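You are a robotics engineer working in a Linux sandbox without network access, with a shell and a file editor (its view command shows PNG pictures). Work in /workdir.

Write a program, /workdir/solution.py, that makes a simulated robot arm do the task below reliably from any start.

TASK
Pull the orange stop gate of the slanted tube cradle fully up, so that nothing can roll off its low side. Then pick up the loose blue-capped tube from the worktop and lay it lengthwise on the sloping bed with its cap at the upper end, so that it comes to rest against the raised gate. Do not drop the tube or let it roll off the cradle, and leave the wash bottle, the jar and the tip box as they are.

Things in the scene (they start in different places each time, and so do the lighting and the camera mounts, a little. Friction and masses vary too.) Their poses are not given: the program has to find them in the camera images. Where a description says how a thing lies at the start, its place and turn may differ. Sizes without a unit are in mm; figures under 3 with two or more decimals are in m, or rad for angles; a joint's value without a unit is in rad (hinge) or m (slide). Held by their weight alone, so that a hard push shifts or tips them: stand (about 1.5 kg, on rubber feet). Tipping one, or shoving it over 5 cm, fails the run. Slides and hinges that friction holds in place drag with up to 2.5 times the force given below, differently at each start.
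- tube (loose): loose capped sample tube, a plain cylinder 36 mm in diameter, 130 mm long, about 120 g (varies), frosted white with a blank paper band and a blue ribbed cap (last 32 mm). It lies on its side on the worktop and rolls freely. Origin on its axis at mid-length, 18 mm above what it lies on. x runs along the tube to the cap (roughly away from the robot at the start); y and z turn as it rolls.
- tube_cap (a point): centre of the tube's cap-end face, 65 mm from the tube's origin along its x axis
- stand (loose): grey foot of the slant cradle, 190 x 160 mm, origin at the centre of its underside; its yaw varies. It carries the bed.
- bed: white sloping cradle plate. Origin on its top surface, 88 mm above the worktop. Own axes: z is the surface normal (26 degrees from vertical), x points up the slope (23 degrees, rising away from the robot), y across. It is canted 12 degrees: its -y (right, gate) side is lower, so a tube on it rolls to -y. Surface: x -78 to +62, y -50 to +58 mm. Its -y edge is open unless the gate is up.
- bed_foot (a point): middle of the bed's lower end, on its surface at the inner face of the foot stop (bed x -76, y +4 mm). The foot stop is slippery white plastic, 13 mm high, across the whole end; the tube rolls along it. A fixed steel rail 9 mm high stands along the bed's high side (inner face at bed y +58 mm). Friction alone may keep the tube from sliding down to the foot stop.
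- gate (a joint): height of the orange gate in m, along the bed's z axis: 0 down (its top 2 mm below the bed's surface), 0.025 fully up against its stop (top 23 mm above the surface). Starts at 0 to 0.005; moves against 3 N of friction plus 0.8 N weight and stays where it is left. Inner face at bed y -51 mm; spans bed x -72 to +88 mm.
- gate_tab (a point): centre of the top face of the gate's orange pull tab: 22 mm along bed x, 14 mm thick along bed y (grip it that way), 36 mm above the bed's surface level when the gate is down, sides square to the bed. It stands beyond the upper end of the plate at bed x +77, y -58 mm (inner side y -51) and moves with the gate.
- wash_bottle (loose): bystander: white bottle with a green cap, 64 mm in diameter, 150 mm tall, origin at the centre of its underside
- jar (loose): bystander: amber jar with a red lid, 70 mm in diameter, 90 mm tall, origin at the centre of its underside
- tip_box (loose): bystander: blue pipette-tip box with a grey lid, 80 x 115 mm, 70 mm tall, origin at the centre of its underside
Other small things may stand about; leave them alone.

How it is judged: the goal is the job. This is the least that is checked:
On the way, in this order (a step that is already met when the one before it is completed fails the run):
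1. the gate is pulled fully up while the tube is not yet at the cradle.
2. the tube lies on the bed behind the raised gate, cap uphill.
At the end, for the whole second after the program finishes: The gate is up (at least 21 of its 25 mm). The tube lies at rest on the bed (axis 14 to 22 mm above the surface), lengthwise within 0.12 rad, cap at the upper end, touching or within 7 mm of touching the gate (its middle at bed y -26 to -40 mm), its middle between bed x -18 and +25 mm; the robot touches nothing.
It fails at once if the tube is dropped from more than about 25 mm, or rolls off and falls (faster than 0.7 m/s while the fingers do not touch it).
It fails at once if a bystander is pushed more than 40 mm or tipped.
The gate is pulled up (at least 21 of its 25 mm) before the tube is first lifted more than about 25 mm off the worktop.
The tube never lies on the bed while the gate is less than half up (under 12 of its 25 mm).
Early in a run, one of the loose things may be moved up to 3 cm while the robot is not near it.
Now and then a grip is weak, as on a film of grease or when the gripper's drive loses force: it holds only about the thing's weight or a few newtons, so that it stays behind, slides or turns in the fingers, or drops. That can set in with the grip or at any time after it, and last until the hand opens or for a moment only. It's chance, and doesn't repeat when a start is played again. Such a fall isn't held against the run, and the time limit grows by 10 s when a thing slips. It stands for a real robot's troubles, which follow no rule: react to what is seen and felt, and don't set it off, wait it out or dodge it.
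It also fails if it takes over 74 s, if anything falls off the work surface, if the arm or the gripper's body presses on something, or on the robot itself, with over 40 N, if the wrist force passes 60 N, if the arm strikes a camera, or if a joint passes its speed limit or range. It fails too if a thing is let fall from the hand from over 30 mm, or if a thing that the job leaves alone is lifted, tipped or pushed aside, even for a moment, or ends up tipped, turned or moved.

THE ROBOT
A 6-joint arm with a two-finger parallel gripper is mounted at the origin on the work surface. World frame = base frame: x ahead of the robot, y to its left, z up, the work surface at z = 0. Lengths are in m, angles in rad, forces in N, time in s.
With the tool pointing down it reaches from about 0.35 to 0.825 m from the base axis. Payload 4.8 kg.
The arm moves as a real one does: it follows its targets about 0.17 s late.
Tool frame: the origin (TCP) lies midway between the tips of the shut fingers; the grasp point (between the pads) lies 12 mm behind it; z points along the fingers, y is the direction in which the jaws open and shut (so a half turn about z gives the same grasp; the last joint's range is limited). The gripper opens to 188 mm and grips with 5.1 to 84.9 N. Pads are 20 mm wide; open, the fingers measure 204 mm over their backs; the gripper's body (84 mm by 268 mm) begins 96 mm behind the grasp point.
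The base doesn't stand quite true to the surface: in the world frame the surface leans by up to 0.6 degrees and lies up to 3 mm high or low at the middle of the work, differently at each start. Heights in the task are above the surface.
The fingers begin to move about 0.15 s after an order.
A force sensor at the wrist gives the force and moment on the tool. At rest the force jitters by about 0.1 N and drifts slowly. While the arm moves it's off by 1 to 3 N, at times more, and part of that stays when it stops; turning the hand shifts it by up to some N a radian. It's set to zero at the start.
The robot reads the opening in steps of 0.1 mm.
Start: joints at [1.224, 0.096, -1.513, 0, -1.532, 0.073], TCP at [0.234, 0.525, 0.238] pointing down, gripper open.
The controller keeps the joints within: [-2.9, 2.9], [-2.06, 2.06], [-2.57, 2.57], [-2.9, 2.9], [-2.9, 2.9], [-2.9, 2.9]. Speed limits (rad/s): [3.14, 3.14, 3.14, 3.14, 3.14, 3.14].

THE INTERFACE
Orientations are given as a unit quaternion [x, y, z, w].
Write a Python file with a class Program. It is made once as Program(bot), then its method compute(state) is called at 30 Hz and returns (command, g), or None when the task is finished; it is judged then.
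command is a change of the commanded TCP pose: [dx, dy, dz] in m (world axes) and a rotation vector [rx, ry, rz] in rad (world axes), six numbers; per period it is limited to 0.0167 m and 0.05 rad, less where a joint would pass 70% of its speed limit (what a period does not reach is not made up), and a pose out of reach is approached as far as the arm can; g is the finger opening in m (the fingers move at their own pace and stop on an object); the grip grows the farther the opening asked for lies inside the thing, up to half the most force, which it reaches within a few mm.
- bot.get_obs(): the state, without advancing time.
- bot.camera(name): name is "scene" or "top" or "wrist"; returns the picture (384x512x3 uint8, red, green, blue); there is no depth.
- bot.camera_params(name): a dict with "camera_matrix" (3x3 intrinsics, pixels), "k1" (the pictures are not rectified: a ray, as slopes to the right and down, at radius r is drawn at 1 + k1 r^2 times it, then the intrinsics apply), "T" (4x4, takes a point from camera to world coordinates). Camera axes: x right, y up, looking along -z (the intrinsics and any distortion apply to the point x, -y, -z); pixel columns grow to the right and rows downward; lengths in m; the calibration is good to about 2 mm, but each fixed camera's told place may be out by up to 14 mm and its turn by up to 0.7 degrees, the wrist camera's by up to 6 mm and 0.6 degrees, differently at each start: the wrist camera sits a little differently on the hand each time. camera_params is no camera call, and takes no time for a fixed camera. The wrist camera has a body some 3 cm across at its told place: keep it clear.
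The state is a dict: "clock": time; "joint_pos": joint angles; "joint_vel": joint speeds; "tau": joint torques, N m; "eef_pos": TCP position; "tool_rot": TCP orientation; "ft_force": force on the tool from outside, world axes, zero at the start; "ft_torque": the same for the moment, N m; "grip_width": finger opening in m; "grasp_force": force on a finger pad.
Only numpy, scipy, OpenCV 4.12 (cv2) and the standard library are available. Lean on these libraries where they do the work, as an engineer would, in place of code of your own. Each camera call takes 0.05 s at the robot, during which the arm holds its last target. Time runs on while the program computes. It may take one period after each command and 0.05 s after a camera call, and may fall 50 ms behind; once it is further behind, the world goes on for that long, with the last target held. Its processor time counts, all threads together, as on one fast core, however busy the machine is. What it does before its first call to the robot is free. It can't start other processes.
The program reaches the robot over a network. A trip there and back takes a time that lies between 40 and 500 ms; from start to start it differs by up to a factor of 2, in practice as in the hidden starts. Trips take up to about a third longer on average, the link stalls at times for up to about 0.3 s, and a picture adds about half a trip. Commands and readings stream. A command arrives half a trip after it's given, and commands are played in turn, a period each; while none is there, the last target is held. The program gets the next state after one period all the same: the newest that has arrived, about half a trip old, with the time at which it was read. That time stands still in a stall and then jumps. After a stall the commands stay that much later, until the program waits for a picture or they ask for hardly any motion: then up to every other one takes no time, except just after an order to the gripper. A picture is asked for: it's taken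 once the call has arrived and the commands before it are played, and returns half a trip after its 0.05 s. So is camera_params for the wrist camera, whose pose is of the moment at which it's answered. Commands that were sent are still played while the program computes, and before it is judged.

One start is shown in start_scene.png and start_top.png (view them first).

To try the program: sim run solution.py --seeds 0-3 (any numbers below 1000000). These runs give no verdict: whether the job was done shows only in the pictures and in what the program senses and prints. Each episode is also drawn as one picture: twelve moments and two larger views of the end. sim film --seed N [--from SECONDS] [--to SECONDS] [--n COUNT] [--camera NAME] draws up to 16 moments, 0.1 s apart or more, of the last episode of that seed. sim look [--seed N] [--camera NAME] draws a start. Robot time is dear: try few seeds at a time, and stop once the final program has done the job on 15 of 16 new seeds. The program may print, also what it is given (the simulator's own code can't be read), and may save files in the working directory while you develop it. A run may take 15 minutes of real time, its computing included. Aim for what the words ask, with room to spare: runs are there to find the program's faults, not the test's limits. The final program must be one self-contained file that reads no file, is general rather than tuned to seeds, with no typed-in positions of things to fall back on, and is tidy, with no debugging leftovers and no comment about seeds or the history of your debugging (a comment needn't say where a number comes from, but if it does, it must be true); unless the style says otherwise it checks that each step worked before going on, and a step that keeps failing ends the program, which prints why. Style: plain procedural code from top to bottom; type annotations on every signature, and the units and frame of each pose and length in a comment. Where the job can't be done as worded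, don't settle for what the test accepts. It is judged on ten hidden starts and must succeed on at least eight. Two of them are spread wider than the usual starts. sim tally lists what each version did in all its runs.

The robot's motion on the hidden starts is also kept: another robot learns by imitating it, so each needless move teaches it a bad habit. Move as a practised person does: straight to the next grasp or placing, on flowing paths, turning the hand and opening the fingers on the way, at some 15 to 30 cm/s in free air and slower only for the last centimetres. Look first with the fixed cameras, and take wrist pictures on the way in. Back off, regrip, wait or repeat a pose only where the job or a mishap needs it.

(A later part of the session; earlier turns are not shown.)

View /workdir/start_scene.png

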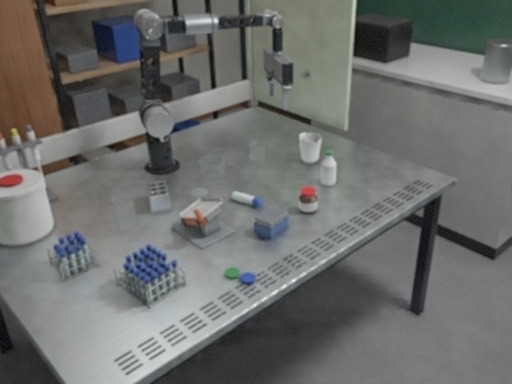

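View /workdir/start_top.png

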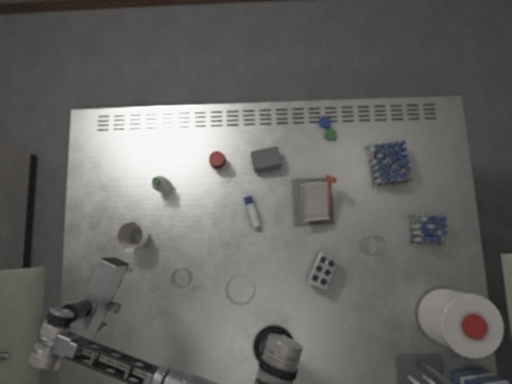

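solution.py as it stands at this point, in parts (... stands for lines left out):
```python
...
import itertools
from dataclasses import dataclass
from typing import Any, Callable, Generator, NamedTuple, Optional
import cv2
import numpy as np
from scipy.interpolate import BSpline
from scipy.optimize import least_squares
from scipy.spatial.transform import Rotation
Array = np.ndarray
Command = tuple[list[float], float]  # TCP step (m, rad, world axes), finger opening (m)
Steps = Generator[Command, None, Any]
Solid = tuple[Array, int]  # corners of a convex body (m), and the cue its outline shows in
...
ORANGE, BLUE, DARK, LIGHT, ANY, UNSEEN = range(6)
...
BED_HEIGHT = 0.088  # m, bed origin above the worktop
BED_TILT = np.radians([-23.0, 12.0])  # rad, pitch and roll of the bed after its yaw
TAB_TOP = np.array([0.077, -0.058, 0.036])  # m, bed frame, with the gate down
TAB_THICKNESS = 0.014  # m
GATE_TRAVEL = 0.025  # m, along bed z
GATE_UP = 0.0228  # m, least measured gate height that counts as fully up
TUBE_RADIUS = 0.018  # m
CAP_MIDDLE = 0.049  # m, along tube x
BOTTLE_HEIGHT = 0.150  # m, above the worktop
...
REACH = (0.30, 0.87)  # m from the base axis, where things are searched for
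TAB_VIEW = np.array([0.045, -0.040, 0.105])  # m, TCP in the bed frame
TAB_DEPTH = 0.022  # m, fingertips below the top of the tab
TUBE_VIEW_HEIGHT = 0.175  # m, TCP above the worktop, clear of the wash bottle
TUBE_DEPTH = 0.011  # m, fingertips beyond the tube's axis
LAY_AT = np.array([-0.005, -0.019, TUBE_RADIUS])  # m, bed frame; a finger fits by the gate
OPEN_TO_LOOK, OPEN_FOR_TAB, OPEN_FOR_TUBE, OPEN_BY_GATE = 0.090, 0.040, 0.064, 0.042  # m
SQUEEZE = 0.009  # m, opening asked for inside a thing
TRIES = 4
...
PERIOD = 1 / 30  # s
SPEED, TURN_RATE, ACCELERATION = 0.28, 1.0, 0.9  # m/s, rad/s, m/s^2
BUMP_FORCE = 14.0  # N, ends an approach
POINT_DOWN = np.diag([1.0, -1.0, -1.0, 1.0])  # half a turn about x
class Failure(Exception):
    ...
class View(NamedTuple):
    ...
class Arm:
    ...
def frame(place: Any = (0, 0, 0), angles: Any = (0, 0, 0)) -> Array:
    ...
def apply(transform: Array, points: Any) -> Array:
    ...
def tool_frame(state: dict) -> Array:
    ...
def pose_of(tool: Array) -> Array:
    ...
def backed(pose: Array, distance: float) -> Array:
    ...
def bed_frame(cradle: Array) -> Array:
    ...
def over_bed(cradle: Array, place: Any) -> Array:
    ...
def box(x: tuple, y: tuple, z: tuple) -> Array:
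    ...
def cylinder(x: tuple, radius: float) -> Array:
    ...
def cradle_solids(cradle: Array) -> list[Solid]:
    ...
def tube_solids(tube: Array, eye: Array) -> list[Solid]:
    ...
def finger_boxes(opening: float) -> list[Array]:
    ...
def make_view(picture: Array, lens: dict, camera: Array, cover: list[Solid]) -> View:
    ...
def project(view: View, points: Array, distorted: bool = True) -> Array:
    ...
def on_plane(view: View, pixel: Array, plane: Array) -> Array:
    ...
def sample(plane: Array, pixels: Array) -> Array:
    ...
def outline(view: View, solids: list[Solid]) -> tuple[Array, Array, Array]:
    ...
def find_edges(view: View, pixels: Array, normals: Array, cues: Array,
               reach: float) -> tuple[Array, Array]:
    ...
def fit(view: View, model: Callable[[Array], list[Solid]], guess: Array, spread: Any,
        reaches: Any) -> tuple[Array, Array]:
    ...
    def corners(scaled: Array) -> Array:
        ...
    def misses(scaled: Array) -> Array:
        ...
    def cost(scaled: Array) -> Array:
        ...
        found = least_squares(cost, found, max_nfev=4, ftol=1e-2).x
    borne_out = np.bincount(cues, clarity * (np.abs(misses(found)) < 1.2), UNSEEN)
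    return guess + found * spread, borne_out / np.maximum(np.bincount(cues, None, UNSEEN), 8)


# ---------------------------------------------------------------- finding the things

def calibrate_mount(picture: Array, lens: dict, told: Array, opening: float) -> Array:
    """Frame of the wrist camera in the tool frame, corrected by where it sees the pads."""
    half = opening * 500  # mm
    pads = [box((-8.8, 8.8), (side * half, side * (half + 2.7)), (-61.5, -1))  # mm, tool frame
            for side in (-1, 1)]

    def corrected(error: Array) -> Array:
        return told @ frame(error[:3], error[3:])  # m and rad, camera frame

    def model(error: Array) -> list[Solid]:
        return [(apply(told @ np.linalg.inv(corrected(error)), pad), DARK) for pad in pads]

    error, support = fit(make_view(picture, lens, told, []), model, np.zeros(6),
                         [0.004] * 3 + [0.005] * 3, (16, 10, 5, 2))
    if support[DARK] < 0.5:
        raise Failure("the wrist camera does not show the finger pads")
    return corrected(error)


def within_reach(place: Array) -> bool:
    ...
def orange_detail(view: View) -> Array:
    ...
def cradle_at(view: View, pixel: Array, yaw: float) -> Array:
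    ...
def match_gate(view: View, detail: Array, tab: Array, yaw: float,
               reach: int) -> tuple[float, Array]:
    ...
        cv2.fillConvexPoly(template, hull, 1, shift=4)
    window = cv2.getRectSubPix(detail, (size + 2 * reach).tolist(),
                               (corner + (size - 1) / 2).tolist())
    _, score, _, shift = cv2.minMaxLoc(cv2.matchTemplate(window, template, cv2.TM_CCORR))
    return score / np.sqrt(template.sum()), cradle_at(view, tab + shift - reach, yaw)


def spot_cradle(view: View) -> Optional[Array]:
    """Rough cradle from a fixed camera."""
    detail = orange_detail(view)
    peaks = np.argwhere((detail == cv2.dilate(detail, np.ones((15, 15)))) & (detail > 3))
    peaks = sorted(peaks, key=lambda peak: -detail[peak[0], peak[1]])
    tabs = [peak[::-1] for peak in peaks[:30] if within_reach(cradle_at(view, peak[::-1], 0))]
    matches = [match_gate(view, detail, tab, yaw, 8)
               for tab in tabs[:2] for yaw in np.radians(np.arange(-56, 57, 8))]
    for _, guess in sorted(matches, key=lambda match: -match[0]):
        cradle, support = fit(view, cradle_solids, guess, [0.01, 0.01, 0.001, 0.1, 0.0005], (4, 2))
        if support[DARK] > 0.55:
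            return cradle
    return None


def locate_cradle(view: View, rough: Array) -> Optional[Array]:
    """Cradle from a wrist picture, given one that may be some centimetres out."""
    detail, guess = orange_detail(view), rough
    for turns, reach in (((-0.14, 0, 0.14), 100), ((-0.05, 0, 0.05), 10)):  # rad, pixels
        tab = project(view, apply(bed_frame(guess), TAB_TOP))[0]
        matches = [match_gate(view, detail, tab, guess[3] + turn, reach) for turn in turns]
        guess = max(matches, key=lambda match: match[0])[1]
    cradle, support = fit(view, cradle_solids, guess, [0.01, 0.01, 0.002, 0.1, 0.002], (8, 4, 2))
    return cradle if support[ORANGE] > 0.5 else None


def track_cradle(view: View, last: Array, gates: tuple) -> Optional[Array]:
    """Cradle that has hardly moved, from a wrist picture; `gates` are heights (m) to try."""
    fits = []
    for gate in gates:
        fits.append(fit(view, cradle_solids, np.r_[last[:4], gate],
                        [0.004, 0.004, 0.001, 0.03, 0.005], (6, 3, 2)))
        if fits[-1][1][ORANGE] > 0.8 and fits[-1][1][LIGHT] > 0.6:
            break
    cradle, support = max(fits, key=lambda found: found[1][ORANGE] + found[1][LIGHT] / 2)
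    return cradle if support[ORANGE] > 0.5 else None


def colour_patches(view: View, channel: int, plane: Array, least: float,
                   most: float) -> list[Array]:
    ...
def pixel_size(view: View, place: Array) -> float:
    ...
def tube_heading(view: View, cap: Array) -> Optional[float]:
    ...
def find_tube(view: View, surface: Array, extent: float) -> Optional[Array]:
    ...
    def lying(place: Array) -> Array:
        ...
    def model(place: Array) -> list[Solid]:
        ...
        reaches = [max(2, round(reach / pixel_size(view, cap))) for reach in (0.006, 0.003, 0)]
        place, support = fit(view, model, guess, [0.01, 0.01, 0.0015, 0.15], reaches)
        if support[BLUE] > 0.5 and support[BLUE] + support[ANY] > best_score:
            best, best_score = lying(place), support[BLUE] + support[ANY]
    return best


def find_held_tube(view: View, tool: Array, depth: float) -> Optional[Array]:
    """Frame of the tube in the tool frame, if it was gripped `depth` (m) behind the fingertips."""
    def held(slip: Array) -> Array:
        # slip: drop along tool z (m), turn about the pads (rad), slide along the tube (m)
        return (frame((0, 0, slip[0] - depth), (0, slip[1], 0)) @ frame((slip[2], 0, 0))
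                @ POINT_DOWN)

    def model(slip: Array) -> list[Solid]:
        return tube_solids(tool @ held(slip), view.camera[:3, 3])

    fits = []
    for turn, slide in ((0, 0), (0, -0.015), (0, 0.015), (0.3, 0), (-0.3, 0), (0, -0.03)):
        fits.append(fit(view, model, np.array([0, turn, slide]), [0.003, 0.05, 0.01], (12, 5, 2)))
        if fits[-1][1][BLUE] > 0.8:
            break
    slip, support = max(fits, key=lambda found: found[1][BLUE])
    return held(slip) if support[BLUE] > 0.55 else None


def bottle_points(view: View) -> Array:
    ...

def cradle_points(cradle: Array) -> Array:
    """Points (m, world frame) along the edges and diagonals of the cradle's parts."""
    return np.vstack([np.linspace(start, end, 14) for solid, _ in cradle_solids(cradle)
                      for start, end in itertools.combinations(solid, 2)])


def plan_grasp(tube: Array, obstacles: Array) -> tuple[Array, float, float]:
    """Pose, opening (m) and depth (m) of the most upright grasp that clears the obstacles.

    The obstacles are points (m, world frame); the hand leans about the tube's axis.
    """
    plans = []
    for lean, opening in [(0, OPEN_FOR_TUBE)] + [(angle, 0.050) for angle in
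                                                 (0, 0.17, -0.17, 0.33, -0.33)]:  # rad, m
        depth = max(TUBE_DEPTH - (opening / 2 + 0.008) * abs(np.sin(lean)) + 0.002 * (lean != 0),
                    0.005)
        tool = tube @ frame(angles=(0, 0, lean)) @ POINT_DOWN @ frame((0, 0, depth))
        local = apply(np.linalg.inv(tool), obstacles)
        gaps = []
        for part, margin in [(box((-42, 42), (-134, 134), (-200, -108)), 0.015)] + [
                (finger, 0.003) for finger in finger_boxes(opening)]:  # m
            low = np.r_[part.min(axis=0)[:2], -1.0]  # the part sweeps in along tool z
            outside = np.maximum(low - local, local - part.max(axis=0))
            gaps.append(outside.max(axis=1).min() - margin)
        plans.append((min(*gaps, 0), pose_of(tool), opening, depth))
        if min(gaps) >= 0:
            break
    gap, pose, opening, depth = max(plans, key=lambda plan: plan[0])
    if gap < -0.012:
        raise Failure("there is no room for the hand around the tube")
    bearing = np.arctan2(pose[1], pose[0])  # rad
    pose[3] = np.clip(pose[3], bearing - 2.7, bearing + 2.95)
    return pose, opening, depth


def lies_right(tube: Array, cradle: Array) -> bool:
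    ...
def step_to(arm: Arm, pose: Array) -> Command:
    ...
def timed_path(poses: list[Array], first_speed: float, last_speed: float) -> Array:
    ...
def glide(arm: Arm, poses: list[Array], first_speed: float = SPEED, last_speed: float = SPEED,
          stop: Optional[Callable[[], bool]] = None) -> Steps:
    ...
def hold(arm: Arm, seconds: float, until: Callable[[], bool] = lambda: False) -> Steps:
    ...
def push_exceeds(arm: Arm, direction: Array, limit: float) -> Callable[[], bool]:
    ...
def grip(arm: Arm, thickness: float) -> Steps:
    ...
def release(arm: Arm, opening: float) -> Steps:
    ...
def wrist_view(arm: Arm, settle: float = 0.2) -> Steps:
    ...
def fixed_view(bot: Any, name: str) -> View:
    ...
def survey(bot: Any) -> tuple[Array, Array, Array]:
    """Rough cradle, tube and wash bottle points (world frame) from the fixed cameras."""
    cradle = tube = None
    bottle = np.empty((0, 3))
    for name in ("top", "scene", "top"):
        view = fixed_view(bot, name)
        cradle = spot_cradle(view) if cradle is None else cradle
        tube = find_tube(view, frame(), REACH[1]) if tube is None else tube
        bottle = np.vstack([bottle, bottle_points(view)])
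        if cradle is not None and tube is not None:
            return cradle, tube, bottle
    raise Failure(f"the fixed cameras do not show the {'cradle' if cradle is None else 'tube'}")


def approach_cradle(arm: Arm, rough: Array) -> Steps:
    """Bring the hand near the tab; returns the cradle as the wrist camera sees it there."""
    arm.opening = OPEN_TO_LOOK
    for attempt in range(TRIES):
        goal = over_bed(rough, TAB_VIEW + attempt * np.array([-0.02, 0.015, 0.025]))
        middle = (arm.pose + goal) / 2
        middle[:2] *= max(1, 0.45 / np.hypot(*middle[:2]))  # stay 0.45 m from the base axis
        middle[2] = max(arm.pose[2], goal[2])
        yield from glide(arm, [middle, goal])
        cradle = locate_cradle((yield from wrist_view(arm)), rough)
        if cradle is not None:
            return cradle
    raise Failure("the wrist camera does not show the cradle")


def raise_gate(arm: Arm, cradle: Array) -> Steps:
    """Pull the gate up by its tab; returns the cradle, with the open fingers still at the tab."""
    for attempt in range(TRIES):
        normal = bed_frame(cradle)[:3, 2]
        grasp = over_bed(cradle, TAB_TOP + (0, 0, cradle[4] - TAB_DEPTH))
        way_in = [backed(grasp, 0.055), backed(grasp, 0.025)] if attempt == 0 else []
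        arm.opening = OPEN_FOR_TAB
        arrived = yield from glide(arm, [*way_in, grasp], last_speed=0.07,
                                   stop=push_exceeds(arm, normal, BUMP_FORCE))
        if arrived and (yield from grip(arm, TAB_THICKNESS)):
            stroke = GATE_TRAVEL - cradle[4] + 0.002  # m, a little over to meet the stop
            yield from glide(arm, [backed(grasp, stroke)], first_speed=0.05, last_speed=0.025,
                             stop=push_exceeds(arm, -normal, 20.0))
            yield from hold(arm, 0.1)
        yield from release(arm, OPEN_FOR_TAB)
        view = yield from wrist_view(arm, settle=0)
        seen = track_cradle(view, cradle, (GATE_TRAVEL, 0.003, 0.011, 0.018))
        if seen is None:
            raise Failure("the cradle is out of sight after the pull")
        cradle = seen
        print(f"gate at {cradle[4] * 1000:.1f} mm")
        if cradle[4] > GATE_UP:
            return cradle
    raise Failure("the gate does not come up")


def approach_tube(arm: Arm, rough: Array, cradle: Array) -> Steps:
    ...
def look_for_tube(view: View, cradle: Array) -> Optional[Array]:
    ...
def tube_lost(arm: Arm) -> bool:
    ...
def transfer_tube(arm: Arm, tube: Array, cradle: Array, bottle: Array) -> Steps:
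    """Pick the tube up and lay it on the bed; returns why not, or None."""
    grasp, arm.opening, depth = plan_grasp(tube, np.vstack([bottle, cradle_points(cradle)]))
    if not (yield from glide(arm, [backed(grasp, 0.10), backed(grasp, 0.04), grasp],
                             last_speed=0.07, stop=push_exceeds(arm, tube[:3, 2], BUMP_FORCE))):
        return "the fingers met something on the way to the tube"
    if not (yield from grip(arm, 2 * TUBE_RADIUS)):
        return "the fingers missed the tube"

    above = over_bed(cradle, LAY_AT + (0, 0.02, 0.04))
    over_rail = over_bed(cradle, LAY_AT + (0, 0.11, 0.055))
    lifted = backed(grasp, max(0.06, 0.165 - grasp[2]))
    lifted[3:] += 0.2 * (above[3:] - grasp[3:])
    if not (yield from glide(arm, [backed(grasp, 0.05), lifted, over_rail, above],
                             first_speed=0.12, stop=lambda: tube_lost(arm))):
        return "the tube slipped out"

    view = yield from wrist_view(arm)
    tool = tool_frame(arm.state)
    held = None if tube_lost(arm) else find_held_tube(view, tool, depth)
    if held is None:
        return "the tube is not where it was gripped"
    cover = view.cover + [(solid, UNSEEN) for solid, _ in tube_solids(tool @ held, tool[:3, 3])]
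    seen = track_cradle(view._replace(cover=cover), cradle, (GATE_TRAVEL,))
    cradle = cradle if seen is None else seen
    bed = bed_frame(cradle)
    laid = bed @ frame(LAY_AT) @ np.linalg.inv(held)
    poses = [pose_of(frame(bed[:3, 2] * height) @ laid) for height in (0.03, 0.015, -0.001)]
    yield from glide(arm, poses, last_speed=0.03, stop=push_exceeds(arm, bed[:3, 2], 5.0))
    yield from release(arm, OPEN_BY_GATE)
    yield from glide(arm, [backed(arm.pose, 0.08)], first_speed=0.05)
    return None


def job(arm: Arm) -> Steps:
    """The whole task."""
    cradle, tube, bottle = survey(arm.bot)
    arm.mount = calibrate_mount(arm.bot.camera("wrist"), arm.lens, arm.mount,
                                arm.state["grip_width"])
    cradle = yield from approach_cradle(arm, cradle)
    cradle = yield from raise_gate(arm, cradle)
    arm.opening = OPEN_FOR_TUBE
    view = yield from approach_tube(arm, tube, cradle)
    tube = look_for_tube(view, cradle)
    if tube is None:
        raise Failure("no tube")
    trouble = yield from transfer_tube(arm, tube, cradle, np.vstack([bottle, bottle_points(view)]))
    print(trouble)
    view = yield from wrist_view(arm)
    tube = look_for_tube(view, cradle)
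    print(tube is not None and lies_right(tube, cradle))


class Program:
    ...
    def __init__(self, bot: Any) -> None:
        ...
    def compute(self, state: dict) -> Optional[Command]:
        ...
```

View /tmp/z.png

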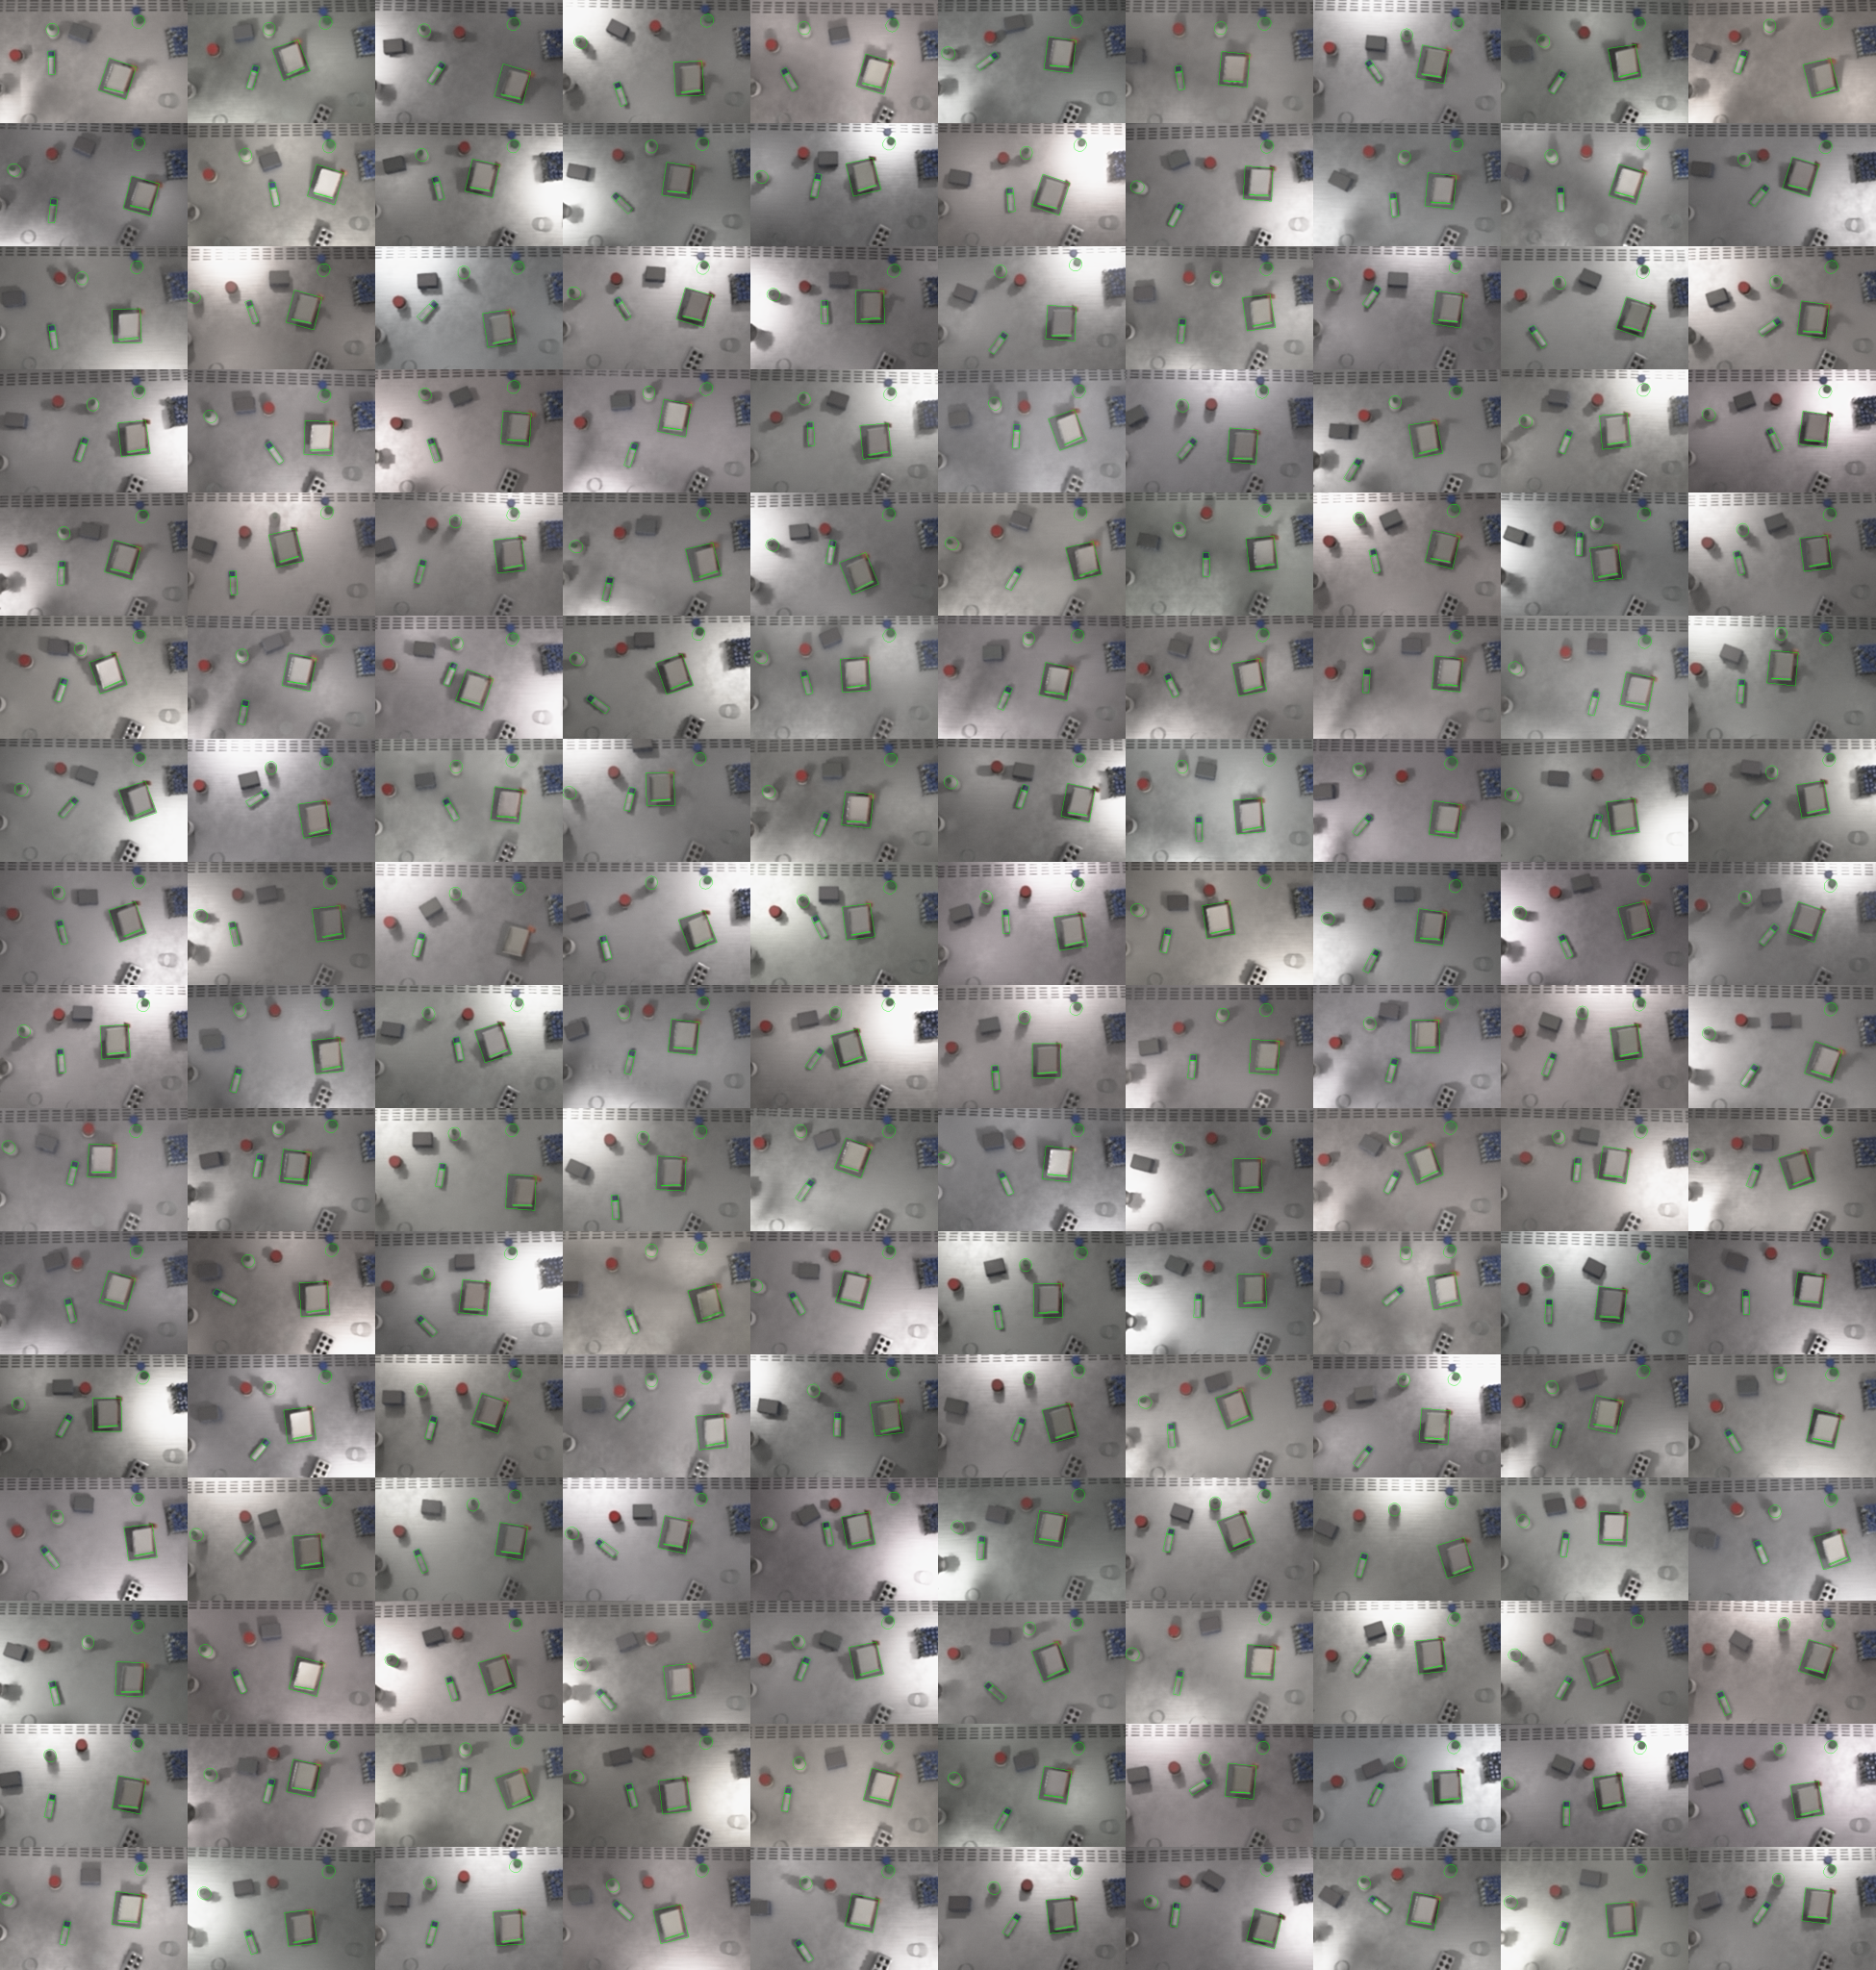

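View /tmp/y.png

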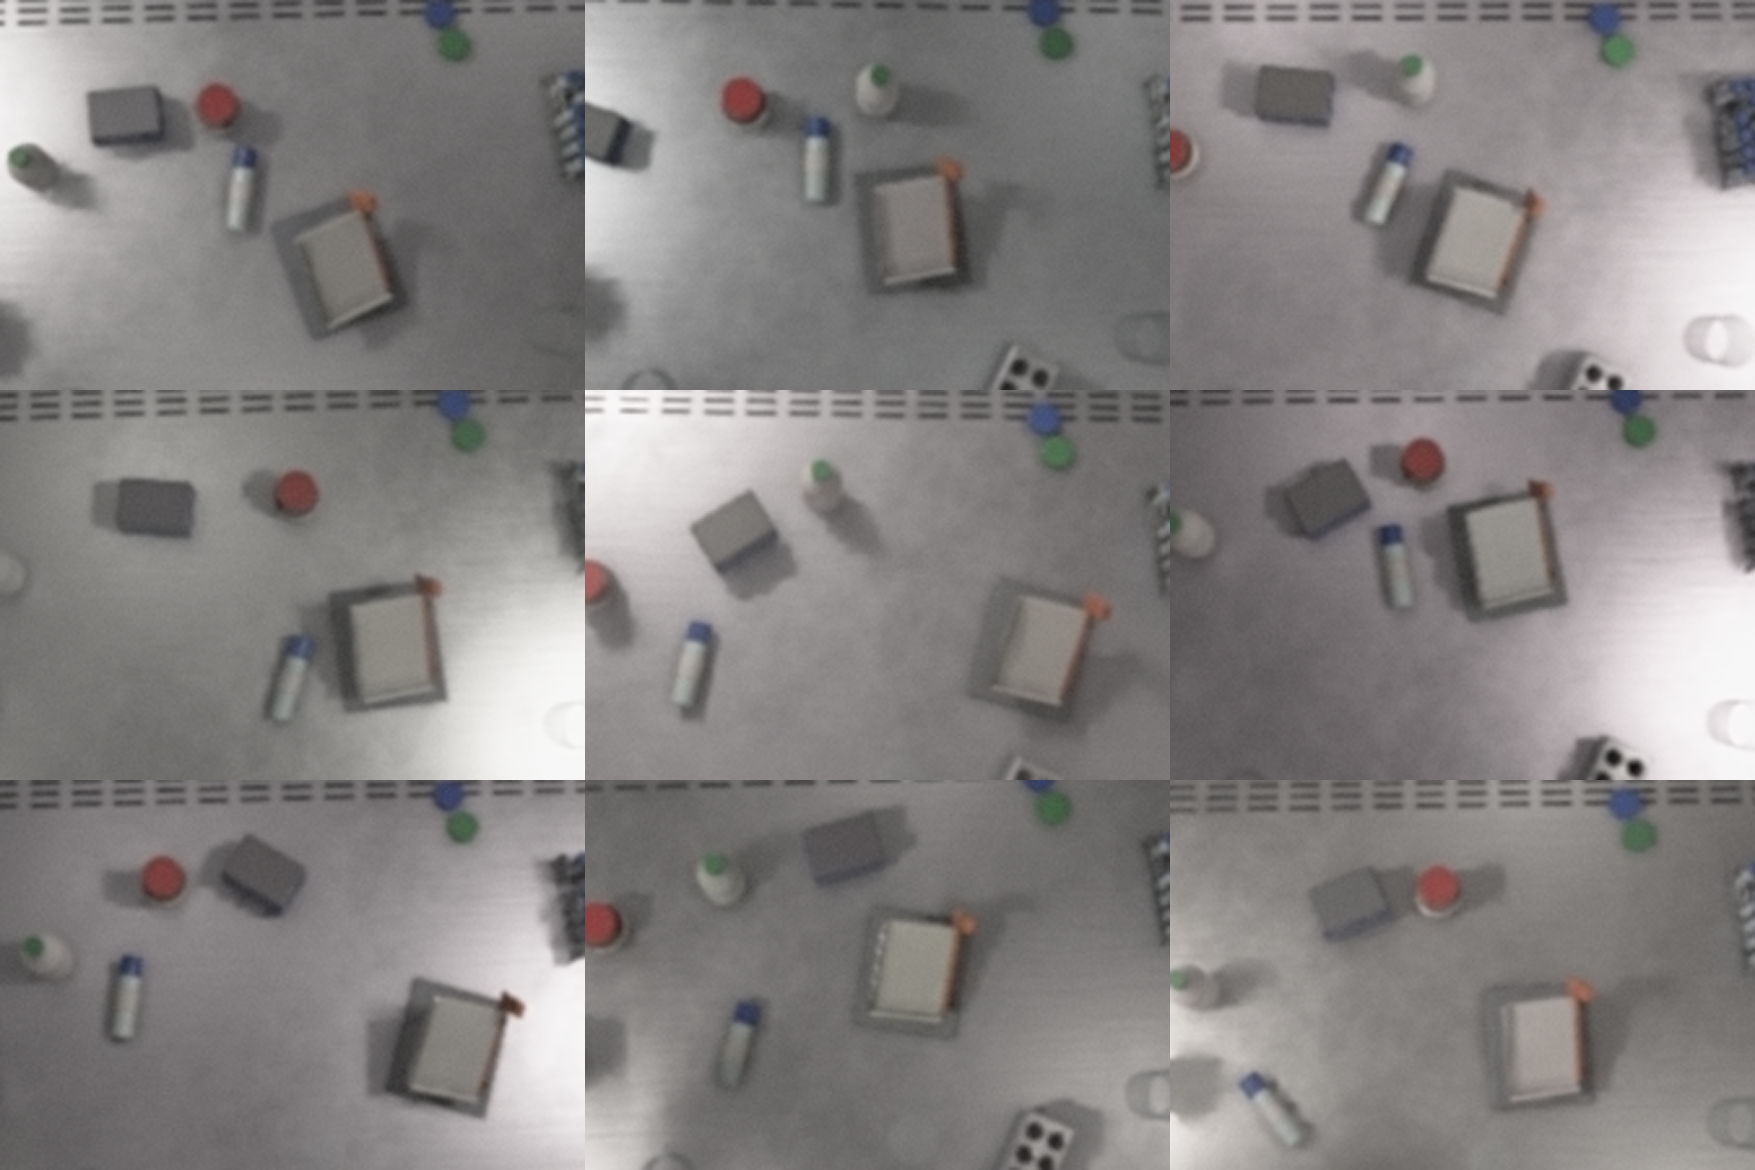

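```bash
cd /workdir; python3 - <<'E'
s=open('solution.py').read()
s=s.replace('''    for _, guess in sorted(matches, key=lambda match: -match[0]):
        cradle, support = fit(view, cradle_solids, guess, [0.01, 0.01, 0.001, 0.1, 0.0005], (4, 2))
        if support[DARK] > 0.55:
            return cradle
    return None
''','''    best, best_score = None, 0.35
    for _, guess in sorted(matches, key=lambda match: -match[0])[:15]:
        cradle, support = fit(view, cradle_solids, guess, [0.01, 0.01, 0.001, 0.1, 0.0005], (4, 2))
        if support[DARK] > best_score:
            best, best_score = cradle, support[DARK]
        if best_score > 0.6:
            break
    return best
''')
open('solution.py','w').write(s)
E
cat > dev/rec.py <<'E'
"""Dev wrapper: runs solution.py and records pictures, fits and states."""
import sys, pickle, time, os, traceback
sys.path.insert(0,'/workdir')
import numpy as np
import solution as S
np.set_printoptions(precision=4,suppress=True,linewidth=170)
REC={}
ORIG={n:getattr(S,n) for n in ('calibrate_mount','spot_cradle','locate_cradle','track_cradle','find_tube','find_held_tube','plan_grasp','fit')}
def short(n,r):
    if r is None: return None
    if n=='plan_grasp': return r
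    if r.shape==(4,4): return np.r_[r[:3,3],S.Rotation.from_matrix(r[:3,:3]).as_euler('ZYX')]
    return r
def wrap(n):
    def f(*a,**k):
        t=time.process_time()
        if n!='fit': REC['sup']=[]
        r=ORIG[n](*a,**k)
        if n=='fit': REC['sup'].append(r[1]); return r
        REC['ev'].append((n,len(REC['pics'])-1,[x for x in a if not isinstance(x,S.View)] if n!='plan_grasp' else a[:1],r,len(REC['log'])))
        if r is not None or REC['sup']: print(f"{REC['log'][-1][0]['clock'] if REC['log'] else 0:5.2f} {n}",short(n,r),'sup',[np.round(s,2) for s in REC['sup'][-3:]],f'{time.process_time()-t:.2f}s')
        return r
    return f
for n in ORIG: setattr(S,n,wrap(n))
class Bot:
    def __init__(s,b): s.b=b; s.lens={}
    def get_obs(s): return s.b.get_obs()
    def camera_params(s,n): s.lens[n]=s.b.camera_params(n); return s.lens[n]
    def camera(s,n):
        im=s.b.camera(n); REC['pics'].append((n,im,s.lens.get(n),s.b.get_obs())); return im
class Program:
    def __init__(s,bot):
        REC.update(pics=[],ev=[],log=[],sup=[]); s.p=S.Program(Bot(bot)); REC['told']=s.p.arm.mount.copy()
        s.name='/workdir/data/run_%d.pkl'%(time.time()*1000%1e9)
    def compute(s,st):
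        try: r=s.p.compute(st)
        except Exception: traceback.print_exc(file=sys.stdout); r=None
        REC['log'].append((dict(st),s.p.arm.pose.copy(),s.p.arm.opening))
        if r is None or len(REC['log'])%300==0:
            REC['mount']=s.p.arm.mount; pickle.dump(REC,open(s.name,'wb'))
            if r is None: print(s.name)
        return r
E
sim run dev/rec.py --seeds 0
```

```text
seed 0: ran (14.72 s, 0.38 s of it while the program computed)
  peaks (forces smoothed over 0.04 s; joint_speed as a share of its limit): {'wrist_N': 13.63, 'joint_speed': 0.24}
  printed:
     0.00 spot_cradle [ 0.5047 -0.1278  0.0882 -0.3442  0.0026] sup [array([0.55, 0.  , 0.92, 1.  , 0.  ])] 0.05s
     0.00 find_tube [0.5958 0.2416 0.0179 0.0482 0.     0.    ] sup [array([0.  , 0.88, 0.  , 0.  , 0.58])] 0.04s
     0.00 calibrate_mount [ 0.0872  0.0182 -0.1988  1.5777  0.004   2.8792] sup [array([0.  , 0.  , 0.99, 0.  , 0.  ])] 0.04s
     3.79 locate_cradle [ 0.4996 -0.1308  0.0892 -0.3314  0.004 ] sup [array([0.95, 0.  , 0.78, 0.89, 0.  ])] 0.04s
     6.88 track_cradle [ 0.496  -0.1286  0.0885 -0.3478  0.0172] sup [array([0.79, 0.  , 0.82, 0.42, 0.  ]), array([0.9 , 0.  , 0.77, 0.55, 0.  ]), array([0.9 , 0.  , 0.74, 0.57, 0.  ])] 0.18s
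    gate at 17.2 mm
     9.03 track_cradle [ 0.4913 -0.1279  0.0878 -0.3618  0.0151] sup [array([0.78, 0.  , 0.68, 0.32, 0.  ]), array([0.88, 0.  , 0.68, 0.43, 0.  ]), array([0.92, 0.  , 0.69, 0.2 , 0.  ])] 0.12s
    gate at 15.1 mm
    11.26 track_cradle [ 0.4855 -0.1288  0.0865 -0.3568  0.0205] sup [array([0.81, 0.  , 0.6 , 0.42, 0.  ]), array([0.81, 0.  , 0.61, 0.42, 0.  ]), array([0.86, 0.  , 0.63, 0.42, 0.  ])] 0.17s
    gate at 20.5 mm
    13.18 track_cradle [ 0.482  -0.1271  0.0851 -0.3638  0.0225] sup [array([0.92, 0.  , 0.68, 0.62, 0.  ])] 0.03s
    gate at 22.5 mm
    Stopped: the gate does not come up.
    /workdir/data/run_222272569.pkl
seed 0 drawn, picture: /workdir/pics/film_3_0.png
1 run
```

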